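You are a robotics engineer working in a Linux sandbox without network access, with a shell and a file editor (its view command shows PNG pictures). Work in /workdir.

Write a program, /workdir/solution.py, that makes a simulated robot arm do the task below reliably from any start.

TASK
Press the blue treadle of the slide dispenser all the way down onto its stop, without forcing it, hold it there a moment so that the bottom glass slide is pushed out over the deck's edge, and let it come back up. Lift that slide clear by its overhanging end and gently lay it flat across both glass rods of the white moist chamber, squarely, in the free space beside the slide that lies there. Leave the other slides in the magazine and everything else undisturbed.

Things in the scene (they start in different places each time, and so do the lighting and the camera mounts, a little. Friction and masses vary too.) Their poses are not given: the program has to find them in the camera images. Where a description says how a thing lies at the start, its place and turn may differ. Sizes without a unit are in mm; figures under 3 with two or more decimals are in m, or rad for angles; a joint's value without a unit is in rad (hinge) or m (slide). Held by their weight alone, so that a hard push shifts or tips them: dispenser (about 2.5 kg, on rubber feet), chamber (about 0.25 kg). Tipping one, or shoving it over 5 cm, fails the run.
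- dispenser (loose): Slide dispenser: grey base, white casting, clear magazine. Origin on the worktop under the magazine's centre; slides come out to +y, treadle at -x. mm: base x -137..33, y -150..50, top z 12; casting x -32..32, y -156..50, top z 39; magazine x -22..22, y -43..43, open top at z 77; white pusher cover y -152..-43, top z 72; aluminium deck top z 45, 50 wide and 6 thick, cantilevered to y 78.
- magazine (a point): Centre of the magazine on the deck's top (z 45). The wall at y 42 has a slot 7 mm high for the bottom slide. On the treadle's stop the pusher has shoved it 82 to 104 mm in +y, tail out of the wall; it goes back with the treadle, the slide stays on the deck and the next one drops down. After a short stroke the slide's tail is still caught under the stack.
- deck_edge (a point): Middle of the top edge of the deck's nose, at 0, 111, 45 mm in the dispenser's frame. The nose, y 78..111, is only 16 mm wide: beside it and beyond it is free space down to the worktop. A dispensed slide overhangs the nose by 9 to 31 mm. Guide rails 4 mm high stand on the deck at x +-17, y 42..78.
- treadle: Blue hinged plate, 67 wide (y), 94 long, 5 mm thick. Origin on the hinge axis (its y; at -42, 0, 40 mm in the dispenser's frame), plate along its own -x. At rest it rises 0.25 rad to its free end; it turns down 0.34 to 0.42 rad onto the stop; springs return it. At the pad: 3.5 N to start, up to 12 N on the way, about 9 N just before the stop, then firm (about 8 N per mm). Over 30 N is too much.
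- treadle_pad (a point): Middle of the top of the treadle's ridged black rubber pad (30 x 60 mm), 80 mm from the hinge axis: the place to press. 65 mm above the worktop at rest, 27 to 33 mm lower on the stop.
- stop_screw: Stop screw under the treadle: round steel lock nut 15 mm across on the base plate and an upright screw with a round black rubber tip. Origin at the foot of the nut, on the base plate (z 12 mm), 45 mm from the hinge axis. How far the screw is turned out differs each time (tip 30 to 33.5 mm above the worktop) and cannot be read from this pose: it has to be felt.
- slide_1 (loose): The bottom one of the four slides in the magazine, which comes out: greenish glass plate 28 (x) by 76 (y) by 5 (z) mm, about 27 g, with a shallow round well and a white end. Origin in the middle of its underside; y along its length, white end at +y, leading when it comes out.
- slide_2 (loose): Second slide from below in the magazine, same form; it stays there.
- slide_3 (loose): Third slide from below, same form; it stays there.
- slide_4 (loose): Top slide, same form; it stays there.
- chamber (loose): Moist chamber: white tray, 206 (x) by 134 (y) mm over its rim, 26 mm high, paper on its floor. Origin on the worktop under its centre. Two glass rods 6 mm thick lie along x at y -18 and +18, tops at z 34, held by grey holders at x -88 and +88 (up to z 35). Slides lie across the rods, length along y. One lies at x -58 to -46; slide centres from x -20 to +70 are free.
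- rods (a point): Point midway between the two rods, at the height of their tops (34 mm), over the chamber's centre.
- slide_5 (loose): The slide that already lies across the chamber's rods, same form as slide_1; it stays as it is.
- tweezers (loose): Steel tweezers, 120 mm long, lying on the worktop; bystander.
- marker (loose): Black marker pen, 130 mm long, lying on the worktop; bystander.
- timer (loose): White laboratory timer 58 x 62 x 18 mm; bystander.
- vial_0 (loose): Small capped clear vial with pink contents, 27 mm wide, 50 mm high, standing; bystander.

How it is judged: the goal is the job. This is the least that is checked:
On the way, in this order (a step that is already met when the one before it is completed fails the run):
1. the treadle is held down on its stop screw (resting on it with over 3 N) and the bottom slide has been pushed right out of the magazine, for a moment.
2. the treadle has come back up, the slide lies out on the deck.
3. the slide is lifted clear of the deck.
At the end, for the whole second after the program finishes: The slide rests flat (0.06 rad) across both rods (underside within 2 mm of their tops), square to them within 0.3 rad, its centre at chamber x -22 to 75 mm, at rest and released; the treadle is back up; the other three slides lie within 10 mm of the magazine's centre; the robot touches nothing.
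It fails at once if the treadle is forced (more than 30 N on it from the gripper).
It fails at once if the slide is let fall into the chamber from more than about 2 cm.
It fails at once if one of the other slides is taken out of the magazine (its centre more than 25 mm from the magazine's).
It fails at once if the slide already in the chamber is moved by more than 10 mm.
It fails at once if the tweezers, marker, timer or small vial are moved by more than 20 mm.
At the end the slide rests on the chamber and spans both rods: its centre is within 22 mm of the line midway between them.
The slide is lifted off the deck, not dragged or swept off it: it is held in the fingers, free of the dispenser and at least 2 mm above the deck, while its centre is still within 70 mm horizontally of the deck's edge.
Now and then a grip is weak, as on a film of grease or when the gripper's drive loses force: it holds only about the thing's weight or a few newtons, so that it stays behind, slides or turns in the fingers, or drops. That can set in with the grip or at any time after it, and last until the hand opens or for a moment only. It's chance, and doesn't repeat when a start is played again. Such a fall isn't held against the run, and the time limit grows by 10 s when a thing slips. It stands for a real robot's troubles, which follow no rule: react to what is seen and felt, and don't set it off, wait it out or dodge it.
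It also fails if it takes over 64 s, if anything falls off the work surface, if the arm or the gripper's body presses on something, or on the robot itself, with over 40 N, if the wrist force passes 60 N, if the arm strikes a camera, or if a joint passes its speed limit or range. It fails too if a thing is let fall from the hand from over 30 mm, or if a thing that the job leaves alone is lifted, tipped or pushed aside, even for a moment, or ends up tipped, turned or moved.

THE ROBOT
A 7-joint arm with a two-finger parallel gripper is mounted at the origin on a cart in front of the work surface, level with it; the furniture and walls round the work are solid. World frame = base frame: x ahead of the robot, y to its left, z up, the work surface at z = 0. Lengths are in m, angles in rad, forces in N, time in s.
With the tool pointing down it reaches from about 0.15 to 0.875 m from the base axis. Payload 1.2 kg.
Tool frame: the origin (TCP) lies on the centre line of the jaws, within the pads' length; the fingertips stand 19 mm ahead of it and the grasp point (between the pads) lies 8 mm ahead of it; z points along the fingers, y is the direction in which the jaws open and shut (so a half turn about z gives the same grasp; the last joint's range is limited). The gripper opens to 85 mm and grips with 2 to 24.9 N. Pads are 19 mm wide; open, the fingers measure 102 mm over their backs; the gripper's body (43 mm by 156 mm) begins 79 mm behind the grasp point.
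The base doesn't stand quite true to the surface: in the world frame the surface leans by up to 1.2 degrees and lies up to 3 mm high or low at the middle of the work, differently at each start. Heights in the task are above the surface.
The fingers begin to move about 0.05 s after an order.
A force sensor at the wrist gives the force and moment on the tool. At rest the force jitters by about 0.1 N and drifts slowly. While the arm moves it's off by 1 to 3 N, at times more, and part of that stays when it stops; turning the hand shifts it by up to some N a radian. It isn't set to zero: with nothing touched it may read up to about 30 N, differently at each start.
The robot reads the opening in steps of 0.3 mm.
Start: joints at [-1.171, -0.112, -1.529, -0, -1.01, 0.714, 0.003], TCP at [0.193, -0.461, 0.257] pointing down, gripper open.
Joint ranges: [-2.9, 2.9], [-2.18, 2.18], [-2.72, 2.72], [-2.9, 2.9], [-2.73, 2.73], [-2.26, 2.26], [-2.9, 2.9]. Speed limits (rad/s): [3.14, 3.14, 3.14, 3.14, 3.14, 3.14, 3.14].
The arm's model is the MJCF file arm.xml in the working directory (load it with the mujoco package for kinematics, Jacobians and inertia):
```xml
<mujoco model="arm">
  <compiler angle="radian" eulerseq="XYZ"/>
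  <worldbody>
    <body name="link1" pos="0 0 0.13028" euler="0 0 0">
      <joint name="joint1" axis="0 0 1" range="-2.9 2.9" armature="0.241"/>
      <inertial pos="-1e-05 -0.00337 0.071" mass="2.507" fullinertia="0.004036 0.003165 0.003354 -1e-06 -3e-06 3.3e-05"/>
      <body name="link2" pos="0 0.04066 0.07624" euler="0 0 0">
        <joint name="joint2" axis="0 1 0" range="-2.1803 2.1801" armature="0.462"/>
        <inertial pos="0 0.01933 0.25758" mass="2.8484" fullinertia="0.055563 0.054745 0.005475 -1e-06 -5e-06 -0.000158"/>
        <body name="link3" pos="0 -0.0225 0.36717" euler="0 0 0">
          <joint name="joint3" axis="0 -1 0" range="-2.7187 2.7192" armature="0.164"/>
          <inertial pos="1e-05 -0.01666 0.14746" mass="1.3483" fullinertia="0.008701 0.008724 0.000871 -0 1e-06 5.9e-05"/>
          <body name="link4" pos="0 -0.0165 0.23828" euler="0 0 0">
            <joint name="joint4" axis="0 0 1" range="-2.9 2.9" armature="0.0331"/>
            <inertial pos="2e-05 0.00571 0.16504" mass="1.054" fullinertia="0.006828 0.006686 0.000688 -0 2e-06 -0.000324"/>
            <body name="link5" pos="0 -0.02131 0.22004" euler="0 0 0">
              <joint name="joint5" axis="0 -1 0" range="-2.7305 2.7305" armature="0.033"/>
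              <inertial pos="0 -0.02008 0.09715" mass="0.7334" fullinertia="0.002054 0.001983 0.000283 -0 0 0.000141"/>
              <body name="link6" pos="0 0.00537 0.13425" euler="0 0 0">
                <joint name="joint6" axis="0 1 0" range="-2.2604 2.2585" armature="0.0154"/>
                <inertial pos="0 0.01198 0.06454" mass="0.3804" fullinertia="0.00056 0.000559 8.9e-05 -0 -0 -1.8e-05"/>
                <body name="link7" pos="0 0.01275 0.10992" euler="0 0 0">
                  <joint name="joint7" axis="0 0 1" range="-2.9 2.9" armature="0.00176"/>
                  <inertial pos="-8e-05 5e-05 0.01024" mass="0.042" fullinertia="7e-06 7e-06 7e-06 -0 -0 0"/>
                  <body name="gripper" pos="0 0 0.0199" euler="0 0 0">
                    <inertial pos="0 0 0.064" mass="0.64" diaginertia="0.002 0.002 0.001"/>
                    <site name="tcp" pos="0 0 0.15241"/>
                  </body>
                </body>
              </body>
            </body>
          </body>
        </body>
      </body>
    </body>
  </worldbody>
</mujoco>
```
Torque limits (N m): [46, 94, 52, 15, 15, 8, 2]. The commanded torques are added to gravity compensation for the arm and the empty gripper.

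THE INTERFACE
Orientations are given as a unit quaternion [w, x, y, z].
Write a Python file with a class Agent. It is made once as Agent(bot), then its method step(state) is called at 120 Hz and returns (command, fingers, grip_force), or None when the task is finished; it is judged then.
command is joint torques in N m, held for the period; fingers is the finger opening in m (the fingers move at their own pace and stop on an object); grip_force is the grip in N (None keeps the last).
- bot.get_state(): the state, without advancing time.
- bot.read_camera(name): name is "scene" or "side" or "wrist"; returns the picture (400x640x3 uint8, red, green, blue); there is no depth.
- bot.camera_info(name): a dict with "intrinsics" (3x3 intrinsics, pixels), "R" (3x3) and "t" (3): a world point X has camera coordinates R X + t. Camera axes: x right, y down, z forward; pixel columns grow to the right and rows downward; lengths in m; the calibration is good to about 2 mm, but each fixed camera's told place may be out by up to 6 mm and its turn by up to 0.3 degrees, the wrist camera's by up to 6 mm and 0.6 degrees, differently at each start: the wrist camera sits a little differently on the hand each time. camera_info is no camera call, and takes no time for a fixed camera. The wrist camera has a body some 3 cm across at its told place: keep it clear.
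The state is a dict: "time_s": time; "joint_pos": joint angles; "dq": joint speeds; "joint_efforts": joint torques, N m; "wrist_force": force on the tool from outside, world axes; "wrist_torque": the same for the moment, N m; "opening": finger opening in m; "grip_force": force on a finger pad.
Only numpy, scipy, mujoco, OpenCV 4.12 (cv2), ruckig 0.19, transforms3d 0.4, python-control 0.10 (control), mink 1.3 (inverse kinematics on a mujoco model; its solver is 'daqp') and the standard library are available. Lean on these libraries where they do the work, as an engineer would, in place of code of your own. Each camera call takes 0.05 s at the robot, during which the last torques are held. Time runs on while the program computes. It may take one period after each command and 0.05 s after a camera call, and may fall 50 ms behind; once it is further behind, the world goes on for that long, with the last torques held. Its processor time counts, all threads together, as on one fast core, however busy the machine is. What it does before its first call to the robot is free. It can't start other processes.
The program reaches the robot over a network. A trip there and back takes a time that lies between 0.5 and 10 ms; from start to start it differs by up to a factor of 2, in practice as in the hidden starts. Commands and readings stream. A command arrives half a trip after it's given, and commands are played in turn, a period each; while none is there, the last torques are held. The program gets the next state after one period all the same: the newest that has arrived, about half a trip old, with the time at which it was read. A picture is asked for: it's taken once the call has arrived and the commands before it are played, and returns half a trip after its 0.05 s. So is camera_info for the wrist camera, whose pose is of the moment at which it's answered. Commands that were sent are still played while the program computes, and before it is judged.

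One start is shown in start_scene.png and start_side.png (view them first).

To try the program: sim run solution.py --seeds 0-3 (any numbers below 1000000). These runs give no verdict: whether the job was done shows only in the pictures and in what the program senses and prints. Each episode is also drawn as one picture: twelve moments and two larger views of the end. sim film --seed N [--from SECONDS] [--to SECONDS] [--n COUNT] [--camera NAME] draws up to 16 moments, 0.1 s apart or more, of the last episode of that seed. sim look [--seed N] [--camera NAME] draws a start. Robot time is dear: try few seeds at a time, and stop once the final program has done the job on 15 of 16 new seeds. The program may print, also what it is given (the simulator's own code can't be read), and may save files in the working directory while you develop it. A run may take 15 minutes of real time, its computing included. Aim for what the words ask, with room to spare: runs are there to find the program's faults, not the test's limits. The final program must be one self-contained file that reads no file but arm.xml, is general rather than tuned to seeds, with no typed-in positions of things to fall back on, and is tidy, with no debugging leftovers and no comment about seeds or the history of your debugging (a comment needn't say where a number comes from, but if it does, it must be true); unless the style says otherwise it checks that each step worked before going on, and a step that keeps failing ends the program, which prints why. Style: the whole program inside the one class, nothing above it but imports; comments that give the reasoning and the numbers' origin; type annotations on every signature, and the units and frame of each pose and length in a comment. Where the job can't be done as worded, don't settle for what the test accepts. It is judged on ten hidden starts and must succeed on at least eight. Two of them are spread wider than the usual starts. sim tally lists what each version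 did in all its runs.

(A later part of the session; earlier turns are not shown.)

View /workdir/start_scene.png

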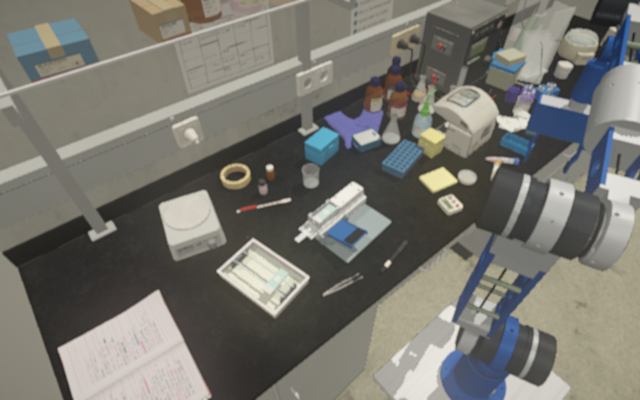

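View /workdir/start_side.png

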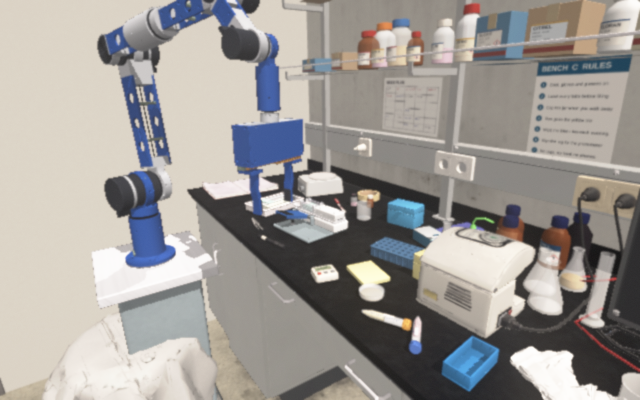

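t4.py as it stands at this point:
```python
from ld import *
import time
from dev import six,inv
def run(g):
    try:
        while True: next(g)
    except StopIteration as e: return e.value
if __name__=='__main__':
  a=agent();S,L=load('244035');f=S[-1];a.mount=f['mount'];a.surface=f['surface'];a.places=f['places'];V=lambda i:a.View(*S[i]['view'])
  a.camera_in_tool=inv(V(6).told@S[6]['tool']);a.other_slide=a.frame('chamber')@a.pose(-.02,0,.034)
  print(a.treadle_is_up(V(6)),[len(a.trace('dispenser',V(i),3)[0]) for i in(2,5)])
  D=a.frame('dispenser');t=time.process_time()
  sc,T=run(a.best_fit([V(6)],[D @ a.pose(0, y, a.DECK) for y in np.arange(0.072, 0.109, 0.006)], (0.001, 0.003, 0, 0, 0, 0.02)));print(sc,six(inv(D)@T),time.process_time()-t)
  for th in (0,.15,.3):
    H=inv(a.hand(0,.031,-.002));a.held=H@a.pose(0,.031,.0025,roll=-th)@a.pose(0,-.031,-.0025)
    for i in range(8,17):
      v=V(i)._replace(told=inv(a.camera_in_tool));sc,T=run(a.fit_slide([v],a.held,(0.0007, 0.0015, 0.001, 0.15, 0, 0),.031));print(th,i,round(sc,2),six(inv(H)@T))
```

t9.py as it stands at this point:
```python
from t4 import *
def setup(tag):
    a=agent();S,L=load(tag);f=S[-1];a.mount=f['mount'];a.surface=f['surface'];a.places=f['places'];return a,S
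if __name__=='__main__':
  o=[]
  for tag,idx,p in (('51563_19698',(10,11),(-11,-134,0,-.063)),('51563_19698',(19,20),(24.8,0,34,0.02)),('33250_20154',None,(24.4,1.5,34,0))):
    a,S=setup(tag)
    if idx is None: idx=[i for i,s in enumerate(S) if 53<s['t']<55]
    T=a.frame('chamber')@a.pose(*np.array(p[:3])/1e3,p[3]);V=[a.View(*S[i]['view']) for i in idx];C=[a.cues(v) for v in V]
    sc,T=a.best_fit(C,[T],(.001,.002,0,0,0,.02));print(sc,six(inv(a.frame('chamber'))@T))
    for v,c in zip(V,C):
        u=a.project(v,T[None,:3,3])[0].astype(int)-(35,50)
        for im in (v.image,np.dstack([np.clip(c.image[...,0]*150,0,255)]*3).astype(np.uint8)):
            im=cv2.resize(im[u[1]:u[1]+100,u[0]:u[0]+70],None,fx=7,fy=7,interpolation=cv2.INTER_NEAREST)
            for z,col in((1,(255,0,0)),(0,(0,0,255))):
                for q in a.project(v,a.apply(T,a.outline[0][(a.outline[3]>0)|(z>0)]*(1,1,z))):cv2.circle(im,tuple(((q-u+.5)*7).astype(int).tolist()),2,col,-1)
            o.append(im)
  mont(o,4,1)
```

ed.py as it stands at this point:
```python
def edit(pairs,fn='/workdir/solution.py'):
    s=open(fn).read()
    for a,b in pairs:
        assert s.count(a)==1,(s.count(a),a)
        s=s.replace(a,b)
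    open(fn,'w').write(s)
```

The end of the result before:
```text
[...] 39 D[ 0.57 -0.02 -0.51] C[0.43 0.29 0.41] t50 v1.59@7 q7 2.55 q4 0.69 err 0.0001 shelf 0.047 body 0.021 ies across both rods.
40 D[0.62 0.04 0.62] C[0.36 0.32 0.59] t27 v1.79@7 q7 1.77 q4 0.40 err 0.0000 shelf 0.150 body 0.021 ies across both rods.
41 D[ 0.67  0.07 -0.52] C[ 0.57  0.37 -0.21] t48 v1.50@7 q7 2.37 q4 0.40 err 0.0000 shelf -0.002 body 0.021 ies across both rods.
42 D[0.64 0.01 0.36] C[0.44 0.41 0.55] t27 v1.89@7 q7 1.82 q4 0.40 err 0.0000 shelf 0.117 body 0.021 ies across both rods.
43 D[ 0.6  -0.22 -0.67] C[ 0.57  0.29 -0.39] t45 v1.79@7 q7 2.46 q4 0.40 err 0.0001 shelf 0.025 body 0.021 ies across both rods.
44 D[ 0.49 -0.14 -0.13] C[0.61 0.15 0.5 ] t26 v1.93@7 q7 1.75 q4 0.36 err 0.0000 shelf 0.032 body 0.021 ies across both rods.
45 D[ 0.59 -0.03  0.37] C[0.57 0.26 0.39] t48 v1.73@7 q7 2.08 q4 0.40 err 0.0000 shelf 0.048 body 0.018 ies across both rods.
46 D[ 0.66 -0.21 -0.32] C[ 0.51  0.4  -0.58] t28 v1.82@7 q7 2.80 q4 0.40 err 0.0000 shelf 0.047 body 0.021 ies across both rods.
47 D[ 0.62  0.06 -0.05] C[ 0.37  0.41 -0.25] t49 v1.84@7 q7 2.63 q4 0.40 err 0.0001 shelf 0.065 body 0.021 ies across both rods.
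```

```bash
cd /workdir; awk 'length>120{print FILENAME": "FNR": "length}' solution.py; sed -n '325,900p' solution.py
```

```bash
cd /workdir; for s in $(seq 500 523); do sim look --seed $s --camera scene; done > looks.txt; cat > t12.py <<'E'
from t4 import *
a=agent();t0=a.sample;m0=a.match;sc=[]
def sm(im,p):
    r=t0(im,p)
    if im.ndim==2:sc.append(round(float(np.diff(r.mean(1))[0]),2))
    return r
def m(*x):
    r=m0(*x)
    if x[2]<14:sc.append(round(r[0],2))
    return r
a.sample=sm;a.match=m
S,_=pickle.load(open('d/p1.pkl','rb'));i=S[0]['info'];T=np.eye(4);T[:3,:3]=i['R'];T[:3,3]=i['t']
for l in open('looks.txt'):
    sc.clear();a.find_roughly(a.View(cv2.imread(l.split()[1])[...,::-1].copy(),i['intrinsics'],T,False));print(sc,*a.places.values())
E
python t12.py
```

```text
solution.py: 789: 122
solution.py: 830: 121
        while t < path.duration and pace > 0:
            stopped = stopped or (stop is not None and stop())
            elapsed, clock = self.state["time_s"] - clock, self.state["time_s"]
            if stopped:  # slows the path's own clock, which brakes at twice the acceleration
                pace = max(0.0, pace - elapsed * 2 * acceleration / speed)
            t = min(t + pace * elapsed, path.duration)
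            self.target = np.array(path.at_time(t)[0])
            yield
        return stopped

    def lower(self, tool: np.ndarray, speed: float, limit: float) -> Steps:
        """Moves to a world tool pose (m, m/s).

        True if it stopped short, for a force over `limit` (N) or because the slide left the fingers.
        """
        loaded = self.gripping()
        zero = yield from self.tare()
        return (yield from self.move(tool, speed, 0.3,
                                     lambda: self.force() - zero > limit or (loaded and not self.gripping())))

    def rise(self, height: float) -> Steps:
        """Goes straight up until the fingertips are at least `height` (m) above the worktop."""
        climb = height + self.TIP - self.height(self.target_pose())
        if climb > 0.002:
            yield from self.move(self.pose(z=climb) @ self.target_pose(), 0.15, 0.6)

    def release(self) -> Steps:
        """Opens the fingers just enough to clear the slide, and withdraws them."""
        self.fingers = self.AJAR
        yield from self.wait(0.4)
        if self.state["opening"] < self.AJAR - 0.008:
            yield from self.wait(0.6)
        if self.state["opening"] < self.AJAR - 0.008:
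            raise self.Failure("the fingers do not open")
        yield from self.move(self.target_pose() @ self.pose(z=-0.015), 0.08, 0.5)
        yield from self.rise(0.09)  # above the magazine, the tallest thing nearby

    # ---------------------------------------------------------------- cameras

    def calibration(self, name: str) -> tuple[np.ndarray, np.ndarray]:
        """A camera's told intrinsics (pixels) and the told pose of the world in its frame (m)."""
        info = self.bot.camera_info(name)
        told = np.eye(4)
        told[:3, :3], told[:3, 3] = info["R"], info["t"]
        return np.array(info["intrinsics"]), told

    def picture(self) -> View:
        """Takes a wrist picture."""
        # The pose comes from the joints as the call begins; by its end joint 1 can have drifted
        # through its play by a millimetre at the hand.
        told = np.linalg.inv(self.tool_pose() @ self.camera_in_tool)
        image = self.bot.read_camera("wrist")
        self.state = self.bot.get_state()
        return self.View(image, self.intrinsics, told, True)

    def still(self) -> Steps:
        """Lets the arm settle, returns a wrist view and leaves the arm parked for computing."""
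        yield from self.wait(0.15)
        self.parked = True
        yield
        return self.picture()

    def look(self, frame: np.ndarray, x: float, y: float, z: float,
             yaw: float = np.pi / 2, pitch: float = 0) -> Steps:
        """Returns a view with the camera at x, y, z (m) in `frame`, the hand turned as by hand()."""
        turned = frame @ self.pose(x, y, z, yaw, 0, np.pi)
        angle = self.wrist_angle(turned)  # a view's yaw is not critical, so it gives way to joint 7
        turned = turned @ self.pose(yaw=np.clip(angle, -2.4, 2.4) - angle, pitch=-pitch)
        yield from self.move(turned @ self.pose(*-self.camera_in_tool[:3, 3]))
        return (yield from self.still())

    def extrinsics(self, view: View) -> np.ndarray:
        """Corrected pose of the world in the camera frame, m."""
        return self.pose(*self.mount) @ view.told if view.wrist else view.told

    def project(self, view: View, points: np.ndarray) -> np.ndarray:
        """Pixels of world points (m)."""
        seen = self.apply(self.extrinsics(view), points) @ view.intrinsics.T
        return seen[..., :2] / np.maximum(seen[..., 2:], 1e-3)

    def backproject(self, view: View, pixels: np.ndarray, height: float) -> np.ndarray:
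        """Points (m, worktop frame) at `height` (m) that appear at the pixels."""
        camera = np.linalg.inv(self.extrinsics(view) @ self.worktop())
        rays = np.c_[pixels, np.ones(len(pixels))] @ (camera[:3, :3] @ np.linalg.inv(view.intrinsics)).T
        return camera[:3, 3] + rays * (height - camera[2, 3]) / rays[:, 2:]

    @staticmethod
    def sample(image: np.ndarray, pixels: np.ndarray) -> np.ndarray:
        """Image values at a two-dimensional array of pixels; zero outside the picture."""
        return cv2.remap(image, pixels.astype(np.float32), None, cv2.INTER_LINEAR).astype(np.float32)

    def plan_view(self, view: View, height: float, cell: float) -> tuple[np.ndarray, np.ndarray]:
        """Grid of x, y (m, worktop frame) over the arm's reach, and its colours at `height` (m)."""
        grid = np.mgrid[0.15:0.875:cell, -0.7:0.7:cell].transpose(1, 2, 0)
        points = self.apply(self.worktop(), np.dstack([grid, np.full(grid.shape[:2], height)]))
        return grid, self.sample(view.image, self.project(view, points))

    # ---------------------------------------------------------------- dispenser and chamber

    def match(self, view: View, faces: tuple, spacing: float, place: np.ndarray,
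              shifts: np.ndarray, turns: np.ndarray) -> tuple[float, np.ndarray]:
        """Best colour correlation of faces, sampled `spacing` mm apart, and the place that has it.

        Places are x, y, yaw in the worktop frame; shifts (m) and turns (rad) are tried round `place`.
        """
        grid = np.mgrid[-17:18, -17:18].reshape(2, -1).T * spacing
        values = np.full((len(grid), 4), np.nan)
        for x0, x1, y0, y1, z, colour in faces:
            values[((grid >= (x0, y0)) & (grid <= (x1, y1))).all(axis=1)] = (z, *colour)
        used = ~np.isnan(values[:, 0])
        points = np.c_[grid, values[:, 0]][used] / 1000
        wanted = (values[used, 1:] - values[used, 1:].mean()).ravel().astype(np.float32)
        wanted /= np.linalg.norm(wanted)

        centres = place[:2] + np.stack(np.meshgrid(shifts, shifts), axis=-1).reshape(-1, 2)
        camera = view.intrinsics @ (self.extrinsics(view) @ self.worktop())[:3]
        offsets = (centres @ camera[:, :2].T + camera[:, 3]).astype(np.float32)[:, None]
        best = (-1.0, place)
        for yaw in place[2] + turns:
            seen = offsets + (self.apply(self.pose(yaw=yaw), points) @ camera[:, :3].T).astype(np.float32)
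            found = self.sample(view.image, seen[..., :2] / seen[..., 2:]).reshape(len(centres), -1)
            scores = found @ wanted / (found.std(axis=1) * np.sqrt(len(wanted)) + 1)
            if scores.max() > best[0]:
                best = (float(scores.max()), np.r_[centres[scores.argmax()], yaw])
        return best

    def find_roughly(self, view: View) -> None:
        """Places dispenser and chamber to about 1 cm, trying the bluest and the whitest patches."""
        grid, top = self.plan_view(view, 0.04, 0.008)
        blue = cv2.blur(top[..., 2] - top[..., :2].max(axis=2), (7, 7))
        white = cv2.blur(top.min(axis=2), (15, 15)) - 0.7 * cv2.blur(top.min(axis=2), (31, 31))
        steps = np.arange(-3, 4)
        # The blue patch's middle is 75 mm along -x from the dispenser's origin, so that shape is
        # turned about there. The chamber's shape repeats after a half turn.
        for name, cue, offset, circle in (("dispenser", blue, 75, 2 * np.pi), ("chamber", white, 0, np.pi)):
            faces = tuple((x0 + offset, x1 + offset, *rest) for x0, x1, *rest in self.FACES[name])
            peaks = np.argwhere(cue == cv2.dilate(cue, np.ones((11, 11))))
            rough = [self.match(view, faces, 14, np.r_[grid[tuple(peak)], 0], steps[1:-1] * 0.012,
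                                np.arange(-circle / 2, circle / 2, 0.15))
                     for peak in peaks[np.argsort(-cue[tuple(peaks.T)])[:8]]]
            fine = [self.match(view, faces, 10, place, steps * 0.004, steps * 0.04)
                    for _, place in sorted(rough, key=lambda found: -found[0])[:3]]
            if name == "chamber":  # other white boxes have a like outline, but no rod holders
                fine = [((2 * score + self.match(view, self.HOLDER_FACES, 6, place, steps * 0.003,
                                                 np.zeros(1))[0]) / 3, place) for score, place in fine]
            score, place = max(fine, key=lambda found: found[0])
            if score < 0.5:
                raise self.Failure(f"the {name} is not to be seen (best match {score:.2f})")
            self.places[name] = place + offset / 1000 * np.array([np.cos(place[2]), np.sin(place[2]), 0])

        # The other slide's green part, about 52 mm along -x, settles the chamber's half turn.
        patch = np.array([(x, y, 0.039) for x in (0.046, 0.052, 0.058) for y in np.linspace(-0.03, 0.03, 13)])
        points = self.apply(self.frame("chamber"), np.stack([patch, patch * (-1, 1, 1)]))
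        plus, minus = self.sample(self.tint(view.image), self.project(view, points)).mean(axis=1)
        if abs(plus - minus) < 0.05:
            raise self.Failure("the slide in the chamber is not to be seen, so its free space is unknown")
        self.places["chamber"][2] += np.pi * (plus > minus)

    def trace(self, name: str, view: View, reach: int) -> tuple[np.ndarray, np.ndarray, np.ndarray]:
        """Looks for a thing's edges within `reach` pixels of where they are expected.

        Returns points on them (m, the thing's frame), the pixels found and the edges' image normals.
        """
        points, ahead = [], []
        for x0, y0, x1, y1, z in self.EDGES[name]:
            length = np.hypot(x1 - x0, y1 - y0)
            points.append(np.linspace((x0, y0, z), (x1, y1, z), int(np.clip(length / 2, 2, 20))))
            ahead.append(points[-1] + ((x1 - x0) / length, (y1 - y0) / length, 0))
        points, ahead, frame = np.vstack(points) / 1000, np.vstack(ahead) / 1000, self.frame(name)
        pixels = self.project(view, self.apply(frame, points))
        along = self.project(view, self.apply(frame, ahead)) - pixels
        normals = along[:, ::-1] * (-1, 1) / np.linalg.norm(along, axis=1, keepdims=True)
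        # Where the side face (6 mm or more) shows, the outline is not the top edge.
        side = ((self.project(view, self.apply(frame, points - (0, 0, 0.006))) - pixels) * normals).sum(axis=1)

        # The greatest relative fall in brightness is the step to the worktop, not a shadow's edge.
        offsets = np.arange(-reach - 2, reach + 2.1, 0.5)
        colours = self.sample(view.image, pixels[:, None] + offsets[:, None] * normals[:, None])
        level = colours[..., 1]
        peak = ((level[:, :-4] - level[:, 4:]) / (level[:, 4:] + 40))[:, 2:-2].argmax(axis=1) + 4
        rows, window = np.arange(len(peak))[:, None], peak[:, None] + np.arange(-4, 5)
        profile = level[rows, window]
        falls = np.maximum(-np.diff(profile, axis=1), 0) ** 2
        shift = (falls * (offsets[window[:, 1:]] - 0.25)).sum(axis=1) / (falls.sum(axis=1) + 1e-6)
        blue = (colours[..., 2] - colours[..., 0])[rows, window].max(axis=1) > 40  # finger or treadle
        inside = (pixels > 8).all(axis=1) & (pixels < (632, 340)).all(axis=1)  # and above the hand's body
        good = (profile[:, 0] > 1.6 * profile[:, -1] + 10) & (side < 0.7) & inside & ~blue
        return points[good], (pixels + shift[:, None] * normals)[good], normals[good]

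    def adjust(self) -> int:
        """Fits camera mount, worktop and both places to the edges in all sightings so far.

        Returns how many edge points of the latest sighting agree with the fit to a pixel.
        """
        # Spreads of the mount's shift (m) and turn (rad) and of the worktop's height and lean, from
        # the task's tolerances, and of how far bright things bleed over their edges (pixels).
        prior = np.array([0.004] * 3 + [0.007] * 3 + [0.01, 0.015, 0.015, 0.3])
        x = start = np.r_[self.mount, self.surface, 0, self.places["dispenser"], self.places["chamber"]]

        def misses(x: np.ndarray) -> list[np.ndarray]:
            """Adopts the values and returns each sighting's edge errors, pixels."""
            self.mount, self.surface = x[:6], x[6:9]
            self.places = {"dispenser": x[10:13], "chamber": x[13:16]}
            frames = {name: self.frame(name) for name in self.places}
            return [((pixels - self.project(view, self.apply(frames[name], points))) * normals).sum(axis=1) - x[9]
                    for (name, view), (points, pixels, normals) in zip(self.sightings, traces)]

        def residuals(x: np.ndarray, scale: float) -> np.ndarray:
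            """Cauchy-weighted edge errors and priors; the last term holds a place not yet sighted."""
            errors = np.concatenate(misses(x)) / scale
            return np.r_[np.sign(errors) * np.sqrt(np.log1p(errors ** 2)), x[:10] / prior, x[10:] - start[10:]]

        for reach, scale in ((9, 2.0), (4, 0.5)):
            traces = [self.trace(name, view, reach) for name, view in self.sightings]
            x = least_squares(residuals, x, args=(scale,), x_scale="jac", max_nfev=10, ftol=1e-4).x
            latest = misses(x)[-1]
        return int((np.abs(latest) < 1).sum())

    def sight(self, name: str, x: float, y: float, z: float, yaw: float, pitch: float = 0) -> Steps:
        """Adds a view from x, y, z (m, the thing's frame) to the fit."""
        for _ in range(2):
            view = yield from self.look(self.frame(name), x, y, z, yaw, pitch)
            if all(name != seen for seen, _ in self.sightings):
                _, self.places[name] = self.match(view, self.FACES[name], 10, self.places[name],
                                                  np.arange(-7, 8) * 0.003, np.arange(-5, 6) * 0.025)
            self.sightings.append((name, view))
            if self.adjust() >= 42:  # more than two of the chamber's sides, at 20 points each
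                return
            self.sightings.pop()
        raise self.Failure(f"the {name}'s outline does not fit what the wrist camera sees")

    def survey(self) -> Steps:
        """Finds dispenser and chamber, and calibrates the wrist camera on them."""
        self.find_roughly(self.View(self.bot.read_camera("scene"), *self.calibration("scene"), False))
        # Views from different yaws tell the camera's sideways offset from the things' places. The
        # pitched ones tell its offset along the fingers from the worktop's height, and, standing
        # far apart, its roll from the things' yaws.
        yield from self.sight("dispenser", 0.0, 0.02, 0.31, np.pi + 0.3)
        yield from self.sight("chamber", 0.07, -0.13, 0.27, np.pi / 2 + 0.2, -0.3)
        yield from self.sight("chamber", -0.06, 0.04, 0.30, np.pi, 0.4)
        yield from self.sight("dispenser", 0.0, 0.02, 0.28, np.pi / 2, 0.12)
< truncated lines 244-330 >
...t.T) + 0.3 * covariance
                score = total[0] / max(count, 0.8 * len(points) * len(views))
                yield
        change = np.eye(4)
        change[:3, :3] = Rotation.from_rotvec(mean[3:]).as_matrix()
        change[:3, 3] = mean[:3] + centre - change[:3, :3] @ centre
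        return float(score), guess @ change

    def best_fit(self, views: list[View], guesses: list[np.ndarray],
                 spread: tuple[float, ...]) -> tuple[float, np.ndarray]:
        """The best fit_slide() of several guesses (world poses, m), in one go: park the arm first."""
        fits = [(0.0, np.eye(4))]
        for guess in guesses:
            fit = self.fit_slide(views, guess, spread)
            try:
                while True:
                    next(fit)
            except StopIteration as finished:
                fits.append(finished.value)
        return max(fits, key=lambda found: found[0])

    def slide_guesses(self, views: list[View]) -> list[np.ndarray]:
        """World poses (m) that could explain the slide-sized patches in views of cues."""
        disc = cv2.getStructuringElement(cv2.MORPH_ELLIPSE, (13, 13))
        guesses: list[np.ndarray] = []
        for view in views:
            tint, brightness, _ = cv2.split(view.image)
            known = (self.silhouette(view, self.frame("dispenser"), self.box(-35, 35, -158, 113, 0, 77))
                     | self.silhouette(view, self.frame("chamber"), self.box(-106, 106, -71, 71, 0, 34)))
            for level in (0.25, 0.55, 0.95):  # the tint's strength changes with light and exposure
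                mask = ((brightness > -0.5) & ((tint > level) | ~known)).astype(np.uint8)
                # Small holes (the well) are filled, then thin things (the rods) are removed.
                holes = [contour for contour in cv2.findContours(mask, cv2.RETR_LIST, cv2.CHAIN_APPROX_SIMPLE)[0]
                         if 100 < cv2.contourArea(contour) < 900]
                mask = cv2.morphologyEx(cv2.drawContours(mask, holes, -1, 1, cv2.FILLED), cv2.MORPH_OPEN, disc)
                for contour in cv2.findContours(mask, cv2.RETR_EXTERNAL, cv2.CHAIN_APPROX_NONE)[0]:
                    for height in (0.0, 0.016, 0.032, 0.048):  # m: from the worktop to the deck
                        outline = self.backproject(view, contour[:, 0], height + 0.003)[:, :2] * 1000
                        (x, y), (across, along), angle = cv2.minAreaRect(outline.astype(np.float32))  # mm
                        if across > along:
                            across, along, angle = along, across, angle + 90
                        if not (18 < across < 42 and 30 < along < 95):
                            continue
                        for yaw in np.radians([angle, angle + 180]):
                            # A patch of the green part alone is centred 9 mm from the slide's middle.
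                            guess = (self.worktop() @ self.pose(x / 1000, y / 1000, height, yaw)
                                     @ self.pose(y=0.009 if along < 68 else 0))
                            if all(np.linalg.norm((guess - other) @ (0, 0.02, 0, 1)) > 0.007 for other in guesses):
                                guesses.append(guess)
        return guesses

    def locate(self, views: list[View], near: np.ndarray) -> tuple[float, np.ndarray]:
        """Score and world pose (m) of the loose slide in views of cues; it was last at `near`."""
        x, y = (np.linalg.inv(self.worktop()) @ near)[:2, 3]
        heading = np.arctan2(-near[0, 1], near[1, 1])
        guesses = [self.worktop() @ self.pose(x, y, height, heading) for height in (0.0, self.RODS, self.DECK)]
        guesses += sorted(self.slide_guesses(views), key=lambda guess: np.linalg.norm((guess - near)[:2, 3]))[:24]
        # On white paper the white end hardly shows and the green part is almost symmetric, so a
        # slide counts as turned end for end only if that fits clearly better.
        fits = []
        for sign in (1, -1):
            group = [guess for guess in guesses if sign * guess[:2, 1] @ near[:2, 1] > 0]
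            if group:
                _, slide = self.best_fit(views, group, (0.004, 0.005, 0.006, 0.25, 0.1, 0.08))
                fits.append(self.best_fit(views, [slide] * 2, (0.001, 0.002, 0.003, 0.1, 0.1, 0.03)))
        score, slide = fits[-1] if fits[-1][0] > 1.06 * fits[0][0] else fits[0]
        # Small tilts hardly show either, so it counts as flat unless that fits clearly worse.
        local = np.linalg.inv(self.worktop()) @ slide
        flat = self.worktop() @ self.pose(*local[:3, 3], np.arctan2(-local[0, 1], local[1, 1]))
        flat_score, flat = self.best_fit(views, [flat] * 2, (0.001, 0.001, 0.003, 0, 0, 0.02))
        return score, flat if flat_score > 0.96 * score else slide

    def search(self, near: np.ndarray) -> Steps:
        """Returns the world pose (m) of the loose slide, last known at the world pose `near` (m)."""
        self.fingers = 0.085
        yield from self.rise(0.09)
        centre = (np.linalg.inv(self.worktop()) @ near)[:2, 3]  # m, worktop frame
        turn = 1.2 * np.sign(self.wrist_angle(self.target_pose()))  # rad, into joint 7's range
        for yaw in self.target[3] + turn * np.arange(3):
            self.need_time(6.0, "look for the slide")
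            # From straight above the glass can mirror the lamps, so both views are some 35 degrees
            # off the vertical, and low enough for the wrist to pass under the shelf. Further tries
            # look from other sides.
            around = self.worktop() @ self.pose(*centre, yaw=yaw)
            views = []
            for y in (-0.06, 0.06):
                views.append(self.cues((yield from self.look(around, -0.135, y, 0.255, 0.0, -0.4))))
            score, slide = self.locate(views, near)
            if score > 0.38:  # slides score about 0.5 and more here, other things up to about 0.3
                return slide
        raise self.Failure("the slide is not to be found")

    # ---------------------------------------------------------------- the treadle

    def press(self) -> Steps:
        """Presses the treadle onto its stop, holds it and lets it up; True if the stop was felt."""
        dispenser = self.frame("dispenser")
        yaw = np.pi / 2 if self.in_range(dispenser @ self.hand(-0.12, 0, 0.065)) else -np.pi / 2

        def above_pad(z: float) -> np.ndarray:
            """World tool pose with the fingertips at z (m, dispenser frame) on the pad's arc."""
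            return dispenser @ self.hand(np.interp(z, (0.035, 0.066), (-0.122, -0.118)), 0, z, yaw)

        def ease() -> bool:
            """Takes the push away at 25 N/s, about as fast as the treadle's resistance falls."""
            self.push = max(0.0, self.push - 25 * self.DT)
            return False

        self.fingers = 0.0
        yield from self.move(above_pad(0.095))
        level = 0.073  # m, dispenser z: the pad rests at 0.065 and stops at 0.032 to 0.038
        yield from self.move(above_pad(level), 0.1, 0.6)
        zero = yield from self.tare()
        # 17 N is well over the 12 N that the way down can take and well under the 30 N allowed.
        # The advance slows as the force nears it; high force without travel means the stop.
        held, reached, deadline = 0.0, level, self.state["time_s"] + 6
        while held < 0.7 and self.state["time_s"] < deadline:
            force = self.force() - zero
            tips = self.height(self.tool_pose()) - self.TIP
            level = max(level - np.clip(0.004 * (17 - force), 0, 0.022) * self.DT, 0.024)
            # The servo alone is too soft to follow against the springs, so its lag builds a push.
            rate = 6000 * (tips - level) if force < 14.5 else 3 * (17 - force)
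            self.push = float(np.clip(self.push + rate * self.DT, 0, 16))
            self.target = self.coordinates(above_pad(level))
            held += self.DT
            if force < 14.5 or tips < reached - 0.001:
                held, reached = 0.0, tips
            yield
        yield from self.move(above_pad(0.045), 0.04, 0.3, ease)
        yield from self.move(above_pad(0.072), 0.05, 0.3, ease)
        self.push = 0.0
        yield from self.rise(0.095)
        return bool(held >= 0.7 and tips < 0.042)

    def treadle_is_up(self, view: View) -> bool:
        """Seen from above the nose, a lowered treadle shows its black pad where a raised one is blue."""
        points = np.linspace((-0.101, 0.005, 0.057), (-0.101, 0.025, 0.057), 9)  # m, dispenser frame
        red, _, blue = self.sample(view.image, self.project(view, self.apply(self.frame("dispenser"), points))[None])[0].T
        return bool(np.median(blue - red) > 25)

    def dispense(self) -> Steps:
        """Works the treadle and returns the world pose (m) of the slide on the deck."""
        dispenser = self.frame("dispenser")
        for _ in range(2):
            on_stop = yield from self.press()
            self.fingers = 0.085
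            view = yield from self.look(dispenser, 0.0, 0.06, 0.25, pitch=0.1)
            if not self.treadle_is_up(view):
                yield from self.wait(1.0)
                view = yield from self.still()
                if not self.treadle_is_up(view):
                    raise self.Failure("the treadle does not come back up")
            # A full stroke leaves the slide's centre at y 82 to 104 mm; vision may be out by 2 mm.
            guesses = [dispenser @ self.pose(0, y, self.DECK) for y in (0.075, 0.084, 0.093, 0.102)]
            score, slide = self.best_fit([self.cues(view)], guesses, (0.001, 0.004, 0, 0, 0, 0.02))
            out = score > 0.25 and (np.linalg.inv(dispenser) @ slide)[1, 3] > 0.080
            if on_stop and out:
                return slide
            if on_stop or out:  # another stroke could push a second slide out
                raise self.Failure("no slide lies out on the deck after a full stroke" if on_stop
                                   else "the slide is out, but the treadle's stop was not felt")
        raise self.Failure("the treadle does not go down to its stop")

    # ---------------------------------------------------------------- handling the slide

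    def gripping(self) -> bool:
        """Whether the fingers stand a slide's width (28 mm) apart."""
        return 0.024 < self.state["opening"] < 0.032

    def empty(self) -> bool:
        """Whether the fingers have closed past even a slide's 5 mm thickness."""
        return self.state["opening"] < 0.003

    def out_of_place(self) -> Steps:
        """Looks at the gripped slide; True if the picture shows that it is not where it should be."""
        view = self.picture()._replace(told=np.linalg.inv(self.camera_in_tool))  # tool frame as world
        view = self.cues(view, hide_others=False)
        # The glass stays bright even in the hand's shadow.
        glass = self.apply(self.held, np.array([[(x, y, 0.005) for x in (-0.008, 0.008) for y in (-0.03, -0.02, 0.01)]]))
        _, brightness, usable = self.sample(view.image, self.project(view, glass))[0].T
        if ((brightness < -1.0) & (usable > 0.95)).sum() >= 3:
            return True
        # Between the pads it can shift and swing. Over 7 mm at an end (0.1 rad) counts, but only
        # if that fits clearly better than lying still: white on white, any pose fits about as well.
        pivot = np.linalg.inv(self.held)[1, 3]
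        score, seen = yield from self.fit_slide([view], self.held, (0.0007, 0.0015, 0.001, 0.25, 0, 0), pivot)
        ends = np.array([(0, -0.038, 0), (0, 0.038, 0)])
        stray = np.linalg.norm(self.apply(seen, ends) - self.apply(self.held, ends), axis=1).max()
        if score < 0.22 or stray < 0.007:
            return False
        still_score, _ = yield from self.fit_slide([view], self.held, (0.0005, 0.0005, 0.0005, 0.01, 0, 0), pivot)
        return score > 1.1 * still_score + 0.04

    def slipped(self) -> Steps:
        """Whether the slide has left the fingers, or two looks running show it out of place."""
        moved = self.gripping() and (yield from self.out_of_place()) and (yield from self.out_of_place())
        return moved or not self.gripping()

    def watch(self) -> Steps:
        """Looks about three times a second; ends when the slide has slipped."""
        while True:
            yield from self.wait(0.12)
            if (yield from self.slipped()):
                return

    def on_deck(self, slide: np.ndarray) -> bool:
        """Whether a slide at a world pose (m) lies along the deck as the dispenser leaves it."""
        local = np.linalg.inv(self.frame("dispenser")) @ slide
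        return bool(np.all(np.abs(local[:3, 3] - (0, 0.095, self.DECK)) < (0.008, 0.018, 0.004))
                    and local[1, 1] > 0.95)

    def choose_grasp(self, slide: np.ndarray) -> np.ndarray:
        """World tool pose (m) for gripping a slide at a world pose (m), wherever it lies."""
        # The fingertips are chamfered and ride up over a slide that they overlap by only 3 mm, so
        # they should reach below it. At the overhanging end the pads cover its last 16.5 mm.
        if self.on_deck(slide):
            return self.reachable(slide @ self.hand(0, 0.031, -0.002))
        # Elsewhere take the roomiest place, and among equals the first listed (y and tip z, m, slide
        # frame). Tips below the slide are only allowed where they will miss the rods when laying.
        options = []
        for rank, (y, z) in enumerate(((0, -0.003), (0.031, -0.002), (-0.031, -0.002), (0, 0), (0.01, 0),
                                       (-0.01, 0), (0.02, 0), (-0.02, 0), (0.031, 0), (-0.031, 0))):
            tool = slide @ self.hand(0, y, z)
            if tool[:2, 0] @ self.target_pose()[:2, 0] < 0:
                tool = tool @ self.pose(yaw=np.pi)
            tool = self.reachable(tool)
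            room = self.clearance(self.apply(tool, self.hand_points()))
            options.append((min(room, 0.002) - 1e-4 * rank, tool))
        room, tool = max(options, key=lambda option: option[0])
        if room < -0.005 or slide[2, 2] < 0.65:
            raise self.Failure("the slide lies where the fingers cannot take it")
        return tool

    def close(self) -> Steps:
        """Closes the fingers; if they meet the slide but press only feebly, grips once more."""
        self.fingers = 0.0
        yield from self.wait(0.45)
        if self.gripping() and self.state["grip_force"] < self.grip / 2:
            print("The grip is weak; closing the fingers anew.")
            self.fingers = self.AJAR
            yield from self.wait(0.4)
            self.fingers = 0.0
            yield from self.wait(0.45)

    def pick(self, slide: np.ndarray) -> Steps:
        """Grips the slide at a world pose (m) and lifts it clear; False if it did not come along."""
        on_deck, tool = self.on_deck(slide), self.choose_grasp(slide)
        self.fingers, self.grip = self.AJAR, self.GRIP
        approach = tool @ self.pose(z=-0.018)
```

```text
[0.81, 0.59, 0.53, 0.89, 0.76, 0.57, 0.82, 0.22, 0.08, 0.33] [ 0.508 -0.043 -0.142] [ 0.482  0.244 -0.181]
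[0.83, 0.53, 0.54, 0.76, 0.85, 0.67, 0.34, 0.72, 0.39, 0.69] [ 0.497 -0.115  0.008] [0.446 0.232 0.149]
[0.82, 0.51, 0.5, 0.91, 0.78, 0.64, 0.8, 0.3, 0.39, 0.4] [ 0.521 -0.048 -0.102] [0.482 0.208 0.119]
[0.81, 0.55, 0.58, 0.94, 0.79, 0.58, 0.78, 0.31, -0.1, 0.45] [ 0.589 -0.022 -0.032] [0.434 0.228 0.039]
[0.85, 0.5, 0.48, 0.85, 0.73, 0.6, 0.81, 0.25, 0.23, 0.66] [ 0.533 -0.052  0.048] [0.53  0.172 0.189]
[0.81, 0.55, 0.52, 0.79, 0.73, 0.63, 0.85, 0.36, 0.4, 0.35] [0.531 0.01  0.238] [ 0.53   0.244 -0.101]
[0.81, 0.52, 0.57, 0.85, 0.74, 0.62, 0.76, 0.27, 0.1, 0.35] [ 0.508 -0.07  -0.182] [ 0.51   0.196 -0.291]
[0.79, 0.53, 0.52, 0.92, 0.8, 0.67, 0.67, 0.33, 0.38, 0.51] [ 0.585 -0.08  -0.102] [0.49  0.252 0.079]
[0.79, 0.57, 0.44, 0.92, 0.78, 0.65, 0.68, 0.28, 0.39, 0.44] [ 0.551 -0.139 -0.252] [ 0.506  0.224 -0.221]
[0.8, 0.61, 0.59, 0.89, 0.75, 0.74, 0.82, 0.18, 0.82, 0.23] [ 0.513 -0.128 -0.102] [0.51  0.308 0.079]
[0.86, 0.59, 0.51, 0.83, 0.71, 0.59, 0.66, 0.25, 0.1, 0.55] [ 0.609 -0.104  0.048] [ 0.522  0.236 -0.001]
[0.84, 0.63, 0.54, 0.89, 0.77, 0.65, 0.81, 0.24, 0.38, 0.39] [ 0.639 -0.008 -0.212] [0.522 0.244 0.079]
[0.78, 0.57, 0.42, 0.89, 0.76, 0.58, 0.73, 0.2, -0.12, 0.64] [ 0.615 -0.047 -0.252] [ 0.49   0.212 -0.111]
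[0.83, 0.51, 0.42, 0.81, 0.76, 0.58, 0.59, 0.19, -0.06, 0.36] [ 0.577 -0.065  0.088] [ 0.43   0.244 -0.001]
[0.82, 0.52, 0.48, 0.86, 0.75, 0.56, 0.83, 0.26, -0.1, 0.57] [0.564 0.089 0.118] [ 0.486  0.304 -0.301]
[0.85, 0.52, 0.53, 0.86, 0.75, 0.53, 0.88, 0.28, 0.29, 0.47] [ 0.585 -0.132 -0.102] [0.462 0.312 0.039]
[0.79, 0.48, 0.49, 0.91, 0.78, 0.64, 0.54, 0.34, 0.35, 0.35] [ 0.573 -0.14  -0.102] [0.442 0.164 0.009]
[0.77, 0.59, 0.49, 0.92, 0.79, 0.65, 0.73, 0.38, 0.38, 0.5] [ 0.573 -0.076 -0.332] [0.418 0.268 0.119]
[0.74, 0.58, 0.56, 0.95, 0.77, 0.66, 0.68, 0.25, 0.25, 0.34] [ 0.488 -0.039 -0.372] [0.386 0.232 0.079]
[0.85, 0.63, 0.53, 0.75, 0.8, 0.61, 0.29, 0.86, -0.06, 0.37] [ 0.56  -0.043 -0.142] [0.546 0.292 0.039]
[0.78, 0.55, 0.54, 0.91, 0.76, 0.55, 0.71, 0.24, -0.19, 0.07] [0.544 0.101 0.118] [ 0.398  0.304 -0.071]
[0.78, 0.55, 0.53, 0.94, 0.79, 0.66, 0.74, 0.31, 0.13, 0.27] [ 0.625 -0.004 -0.332] [ 0.518  0.196 -0.221]
[0.78, 0.5, 0.44, 0.89, 0.77, 0.64, 0.82, 0.3, 0.39, 0.48] [ 0.611 -0.119 -0.252] [0.538 0.164 0.079]
[0.83, 0.47, 0.47, 0.83, 0.74, 0.56, 0.83, 0.28, -0.03, 0.38] [ 0.589 -0.13  -0.032] [ 0.514  0.3   -0.371]
```

```bash
cd /workdir; python - <<'E'
from t9 import *
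for tag in tags():
    a,S=setup(tag)
    if len(S)<6 or tag=='244035':continue
    o=[]
    for i in (1,3,4):
        v=a.View(*S[i]['view']);patch=np.array([(x,y,.039) for x in (.046,.052,.058) for y in np.linspace(-.03,.03,13)])
        t=a.sample(a.tint(v.image),a.project(v,a.apply(a.frame('chamber'),np.stack([patch,patch*(-1,1,1)]))));o.append(t.mean(1)[1]-t.mean(1)[0])
    print(tag,np.round(o,2))
l=open('looks.txt').read().split('\n');mont([cv2.resize(cv2.imread(l[k].split()[1])[180:380,130:400,::-1],None,fx=3,fy=3) for k in (20,9)],2,1)
E
```

View /workdir/m.png

```text
62889_18227 [0.65 0.6  0.54]
4822_18390 [0.39 0.32 0.24]
62889_18390 [0.65 0.61 0.55]
209049_18390 [0.44 0.5  0.49]
51563_19047 [ 0.37 -0.17 -0.07]
33250_19150 [ 0.3  -0.04 -0.04]
51563_19698 [ 0.41 -0.17 -0.07]
33250_20154 [ 0.31 -0.04 -0.03]
25358_21086 [ 0.2   0.37 -0.04]
16682_21086 [0.41 0.69 0.21]
121219_21086 [ 0.32  0.3  -0.09]
112868_21086 [0.55 0.59 0.17]
57094_21384 [0.44 0.64 0.07]
143388_21380 [0.56 0.51 0.37]
91184_21380 [0.26 0.59 0.54]
```

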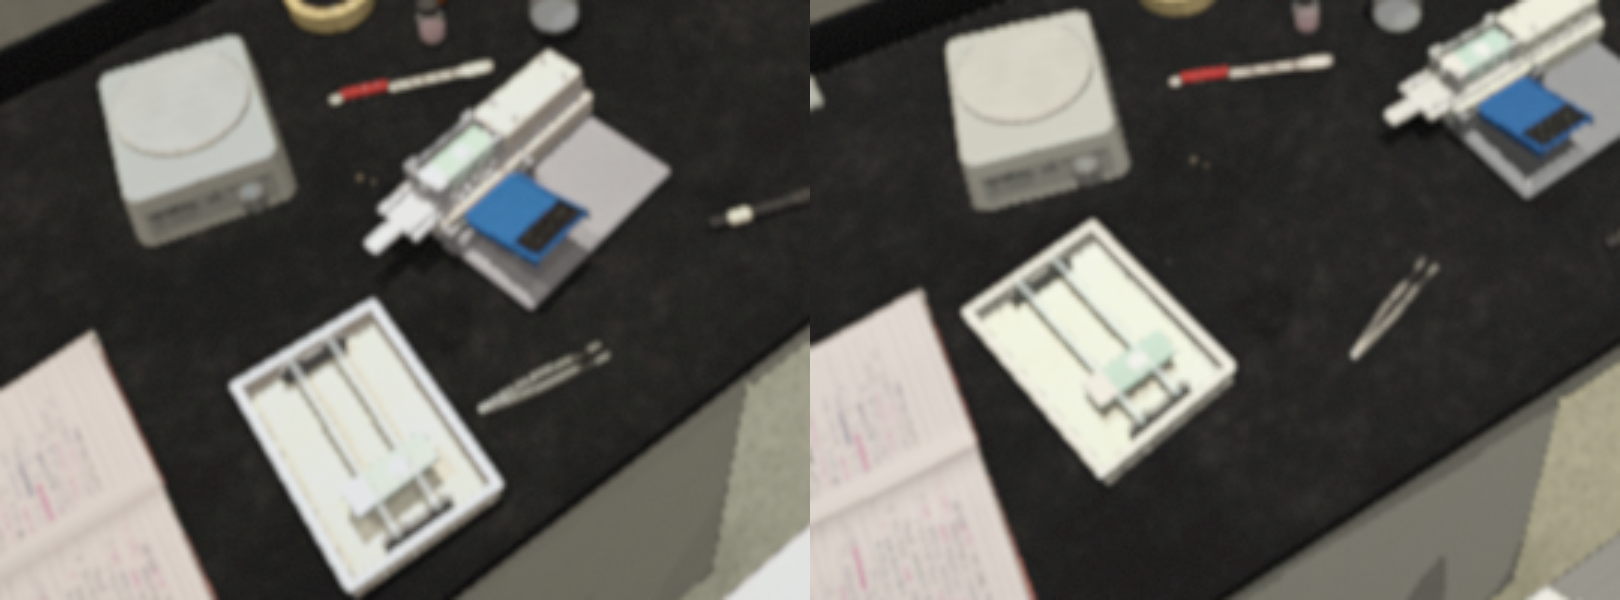

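```bash
cd /workdir; python - <<'E'
from ed import edit
s=open('solution.py').read()
def seg(a,b): i=s.index(a); return s[i:s.index(b,i)]
edit([
(seg("        # The other slide's green part","    def trace("),'''    def orient_chamber(self, views: list[View]) -> None:
        """Settles the chamber's half turn by the other slide's green, about 52 mm along -x."""
        patch = np.array([(x, y, 0.039) for x in (0.046, 0.052, 0.058) for y in np.linspace(-0.03, 0.03, 13)])
        points = self.apply(self.frame("chamber"), np.stack([patch, patch * (-1, 1, 1)]))
        # Glare can hide the colour from any one viewpoint, so green over red is added up over all.
        red, green, _ = sum(self.sample(view.image, self.project(view, points)) for view in views).mean(axis=1).T
        plus, minus = green - red
        if abs(plus - minus) < 1.5:
            raise self.Failure("the slide in the chamber is not to be seen, so its free space is unknown")
        self.places["chamber"] = self.places["chamber"] + (0, 0, np.pi * (plus > minus))

'''),
('''        self.find_roughly(self.View(self.bot.read_camera("scene"), *self.calibration("scene"), False))
''','''        scene = self.View(self.bot.read_camera("scene"), *self.calibration("scene"), False)
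        self.find_roughly(scene)
'''),
('''np.pi / 2, 0.12)
''','''np.pi / 2, 0.12)
        self.orient_chamber([scene] + [view for name, view in self.sightings if name == "chamber"])
'''),
('''        red, _, blue = self.sample(view.image, self.project(view, self.apply(self.frame("dispenser"), points))[None])[0].T
''','''        pixels = self.project(view, self.apply(self.frame("dispenser"), points))
        red, _, blue = self.sample(view.image, pixels[None])[0].T
'''),
('''        glass = self.apply(self.held, np.array([[(x, y, 0.005) for x in (-0.008, 0.008) for y in (-0.03, -0.02, 0.01)]]))
        _, brightness, usable = self.sample(view.image, self.project(view, glass))[0].T
''','''        glass = np.array([[(x, y, 0.005) for x in (-0.008, 0.008) for y in (-0.03, -0.02, 0.01)]])  # m, slide frame
        _, brightness, usable = self.sample(view.image, self.project(view, self.apply(self.held, glass)))[0].T
'''),
("for y in np.linspace(-0.03, 0.03, 13)])\n","for y in np.linspace(-0.03, 0.03, 13)])  # m\n") if 0 else ("        patch = np.array([(x, y, 0.039)","        # Where its top would be (m, chamber frame) if the chamber were turned the other way:\n        patch = np.array([(x, y, 0.039)"),
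("  # above the magazine, the tallest thing nearby","  # clear of the 77 mm magazine"),
("def match(self, view: View, faces: tuple,","def match(self, view: View, faces: tuple[tuple, ...],"),
])
from t9 import *
for tag in tags():
    a,S=setup(tag)
    if len(S)<6 or tag=='244035':continue
    o=[]
    for i in (1,3,4):
        v=a.View(*S[i]['view']);patch=np.array([(x,y,.039) for x in (.046,.052,.058) for y in np.linspace(-.03,.03,13)])
        t=a.sample(v.image,a.project(v,a.apply(a.frame('chamber'),np.stack([patch,patch*(-1,1,1)])))).mean(1)@[-1,1,0];o.append(t[1]-t[0])
    y=a.places['chamber'][2];a.places['chamber']=a.places['chamber']+(0,0,np.pi);a.orient_chamber([a.View(*S[i]['view']) for i in (1,3,4)])
    print(tag,np.round(o,1),np.cos(a.places['chamber'][2]-y))
E
awk 'length>120{print FNR": "length}' solution.py; sed -n '/def pick/,$p' solution.py
```

```text
62889_18227 [16.8 15.3 14.4] 1.0
4822_18390 [12.2 11.1  9.5] 1.0
62889_18390 [16.7 15.2 15.1] 1.0
209049_18390 [12.  14.4 14.3] 1.0
51563_19047 [ 8.4 -4.  -1.7] 1.0
33250_19150 [8.6 2.1 2.1] 1.0
51563_19698 [ 9.3 -3.8 -1.3] 1.0
33250_20154 [8.7 2.3 2.2] 1.0
25358_21086 [ 7.8 12.2  0.8] 1.0
16682_21086 [10.6 17.9  6.3] 1.0
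121219_21086 [9.  9.6 2.5] 1.0
112868_21086 [13.6 14.1  4.6] 1.0
57094_21384 [13.5 18.4  4.7] 1.0
143388_21380 [16.4 16.9 15. ] 1.0
91184_21380 [ 8.1 18.7 18. ] 1.0
    def pick(self, slide: np.ndarray) -> Steps:
        """Grips the slide at a world pose (m) and lifts it clear; False if it did not come along."""
        on_deck, tool = self.on_deck(slide), self.choose_grasp(slide)
        self.fingers, self.grip = self.AJAR, self.GRIP
        approach = tool @ self.pose(z=-0.018)
        if not on_deck:  # come down steeply past the chamber's rim and the dispenser
            yield from self.move(self.pose(z=max(0.0, 0.11 - self.height(approach))) @ approach)
        yield from self.move(approach, 0.25, 0.8)
        if (yield from self.lower(tool, 0.025 if on_deck else 0.015, 3.0)):
            # The tips stand on the slide's support, or else too high to take it.
            depth = self.TIP - (np.linalg.inv(self.tool_pose()) @ slide)[2, 3]
            if depth < -0.003:
                yield from self.release()
                return False
            tool = tool @ self.pose(z=(np.linalg.inv(tool) @ self.tool_pose())[2, 3] - 0.0002)
            yield from self.move(tool, 0.02, 0.3)
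            slide = self.pose(z=-depth) @ slide  # touch gives its height better than sight
        self.held = np.linalg.inv(tool) @ slide
        yield from self.wait(0.15)
        yield from self.close()
        if self.gripping():
            # On the deck the tail can be 1 mm from the magazine, so the lift leans away from it,
            # but not so far that a slide let slip would topple off the nose (y 111 mm).
            out = (np.linalg.inv(self.frame("dispenser")) @ slide)[1, 3]
            away = np.clip(0.096 - out, 0.002, 0.01) if on_deck else 0.0
            lifted = self.pose(z=0.02) @ slide @ self.pose(y=away) @ np.linalg.inv(self.held)
            yield from self.move(lifted, 0.06, 0.4)
            if not (yield from self.slipped()):
                return True
            print("The slide slipped as it was lifted; taking it anew.")
            self.time_limit += 10
            if self.gripping():  # it has turned, one end still down: lay it back
                self.grip = self.LIGHT_GRIP
                yield from self.lower(tool, 0.03, 8.0)
        yield from self.release()
        return False

    def resting_pose(self) -> np.ndarray:
        """World pose (m) that the held slide is to have on the rods."""
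        # Chamber x 25 mm is the middle of the free space. Shifting a tenth of the way to the pads
        # (3 mm for an end grip) keeps the fingertips 3 mm outside the nearer rod.
        shift = self.pose(y=0.1 * np.linalg.inv(self.held)[1, 3])
        options = [self.frame("chamber") @ self.pose(0.025, 0, self.RODS, yaw) @ shift for yaw in (0, np.pi)]

        def effort(slide: np.ndarray) -> float:
            """The hand's turn to get there (rad), plus a penalty if joint 7 lacks the range."""
            tool = slide @ np.linalg.inv(self.held)
            return abs(self.coordinates(tool)[3] - self.target[3]) + 10 * (not self.in_range(tool))
        return min(options, key=effort)

    def carry(self, tool: np.ndarray) -> Steps:
        """Carries the slide to above a world tool pose (m); False if it slipped on the way."""
        # The tips travel 60 mm up, over the 50 mm vial, or higher if the dispenser is in the way.
        body = np.vstack([self.hand_points(), self.apply(self.held, self.box(-14, 14, -38, 38, 0, 5))])
        for height in (0.06, 0.095):
            start, end = (self.pose(z=max(0.0, height + self.TIP - self.height(pose))) @ pose
                          for pose in (self.target_pose(), tool))
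            way = np.linspace(self.coordinates(start), self.coordinates(end), 12)
            if self.clearance(np.vstack([self.apply(self.pose(*at[:5], at[5] + np.pi), body) for at in way])) > 0.005:
                break
        watching = self.watch()

        def lost() -> bool:
            """Runs the watch for a period; True once the slide has slipped."""
            return next(watching, True) is True or not self.gripping()

        if start[2, 3] > self.target[2] + 0.002 and (yield from self.move(start, 0.1, 0.4, lost)):
            return False
        return not (yield from self.move(end, 0.15, 0.4, lost))

    def lay(self, tool: np.ndarray) -> Steps:
        """Lowers the slide until it touches the rods, expected at a world tool pose (m), and lets go."""
        # A slide that has turned meets the far rod early; a light grip then lets the rod level it.
        above = self.pose(z=0.005) @ tool
        if (yield from self.lower(above, 0.05, 4.0)) and self.gripping():
            self.grip = self.LIGHT_GRIP
            yield from self.lower(above, 0.03, 5.0)
        # 1.5 N stands clear of the sensor's noise at this speed. The way ends 2.5 mm below the
        # expected height, as a weak grip would yield without that much force.
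        if self.gripping() and (yield from self.lower(self.pose(z=-0.0025) @ tool, 0.008, 1.5)):
            if self.gripping() and self.tool_pose()[2, 3] > tool[2, 3] + 0.003:  # too early to be both rods
                self.grip = self.LIGHT_GRIP
                yield from self.lower(self.pose(z=0.001) @ tool, 0.008, 3.0)
        yield from self.release()

    def free_spot(self) -> np.ndarray:
        """Point (m, worktop frame) near the hand with bare worktop all round it."""
        bare = None
        for _, view in self.sightings:  # a cell counts as bare if any survey view shows it dark
            grid, top = self.plan_view(view, 0.0, 0.002)
            level = top.max(axis=2)
            dark = (level > 0) & (level < 2 * np.percentile(view.image.max(axis=2), 35) + 8)
            dark &= top[..., 2] < top[..., 0] + 15  # not the hand
            bare = dark if bare is None else bare | dark
        room = cv2.distanceTransform(cv2.medianBlur(bare.astype(np.uint8), 3), cv2.DIST_L2, 5) * 0.002
        merit = np.minimum(room, 0.07) - 0.1 * np.linalg.norm(grid - self.target[:2], axis=2)
        best = np.unravel_index(merit.argmax(), merit.shape)
        if room[best] < 0.035:
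            raise self.Failure("the slide has turned in the fingers and there is no room to put it down")
        return grid[best]

    def put_down(self) -> Steps:
        """Lays a slide that has turned in the fingers, by any angle, flat on the worktop."""
        yield from self.wait(0.2)
        if self.empty():
            return
        self.parked = True
        yield
        # Its long end, `length` m from the pads, is set down and the hand draws back along an arc
        # about it. The hand's 0.3 rad lean keeps even a hanging slide from meeting the worktop
        # end-on, and the arc is 15 % too wide, so that the end is dragged and never driven.
        side = 1.0 if self.held[0, 3] >= 0 else -1.0
        length = abs(self.held[0, 3]) + 0.042
        spot = self.worktop() @ self.pose(*self.free_spot())
        hand = self.hand_points()

        def arc(yaw: float, angle: float) -> np.ndarray:
            """World tool pose (m) for a slide at `angle` to the worktop, the hand at `yaw` (rad)."""
            back = side * (0.6 * length - 1.15 * length * np.cos(angle))
            return spot @ self.pose(yaw=yaw) @ self.hand(back, 0, 0.002 + length * np.sin(angle), 0,
                                                         -0.3 * side * np.sin(angle))

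        def merit(yaw: float) -> float:
            """Room (m) for the hand along the arc, less a little for turning it."""
            tools = [arc(yaw, angle) for angle in (0, 0.5, 1.0, np.pi / 2)]
            if not all(self.in_range(tool) for tool in tools):
                return -np.inf
            room = self.clearance(np.vstack([self.apply(tool, hand) for tool in tools]))
            return min(room, 0.02) - 0.003 * abs(yaw - self.target[3])

        yaw = max(self.target[3] + np.arange(-6, 7) * np.pi / 12, key=merit)
        over = self.pose(z=0.04) @ arc(yaw, np.pi / 2)  # a hanging slide clears the chamber at this height
        for tool in (self.pose(z=over[2, 3] - self.target[2]) @ self.target_pose(), over, arc(yaw, np.pi / 2)):
            if (yield from self.move(tool, 0.15, 0.5, self.empty)):
                return
        self.grip = self.LIGHT_GRIP
        for phase in np.linspace(0, np.pi, 200):  # 1.7 s, easing in and out
            self.target = self.coordinates(arc(yaw, np.pi / 4 * (1 + np.cos(phase))))
            yield

    def lies_well(self, slide: np.ndarray) -> bool:
        """Whether a slide at a world pose (m) lies flat and square across the rods' free part."""
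        local = np.linalg.inv(self.frame("chamber")) @ slide
        x, y, z = local[:3, 3]
        return bool(-0.015 < x < 0.065 and abs(y) < 0.012 and abs(z - self.RODS) < 0.005
                    and abs(local[0, 1]) < 0.12 and np.hypot(local[2, 0], local[2, 1]) < 0.12)

    # ---------------------------------------------------------------- the job

    def transfer(self, slide: np.ndarray) -> Steps:
        """Brings the slide from a world pose (m) onto the rods, and sees that it lies there."""
        for _ in range(self.ATTEMPTS):
            self.need_time(13.0, "move the slide")
            if (yield from self.pick(slide)):
                tool = self.resting_pose() @ np.linalg.inv(self.held)
                if (yield from self.carry(tool)):
                    yield from self.lay(tool)
                else:
                    print("The slide slipped on the way; taking it anew.")
                    self.time_limit += 10
                    yield from self.put_down()
                    yield from self.release()
            slide = yield from self.search(self.target_pose() @ self.held)
            if self.lies_well(slide):
                return
        raise self.Failure(f"the slide is not on the rods after {self.ATTEMPTS} attempts")

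    def run(self) -> Steps:
        """The whole job; a step that fails for good ends it with the reason printed."""
        try:
            yield from self.survey()
            slide = yield from self.dispense()
            yield from self.transfer(slide)
            print("Done: the slide lies across both rods.")
        except self.Failure as failure:
            print(f"Stopped: {failure}.")
        self.parked = True  # the last torques are held after the end
        yield
```

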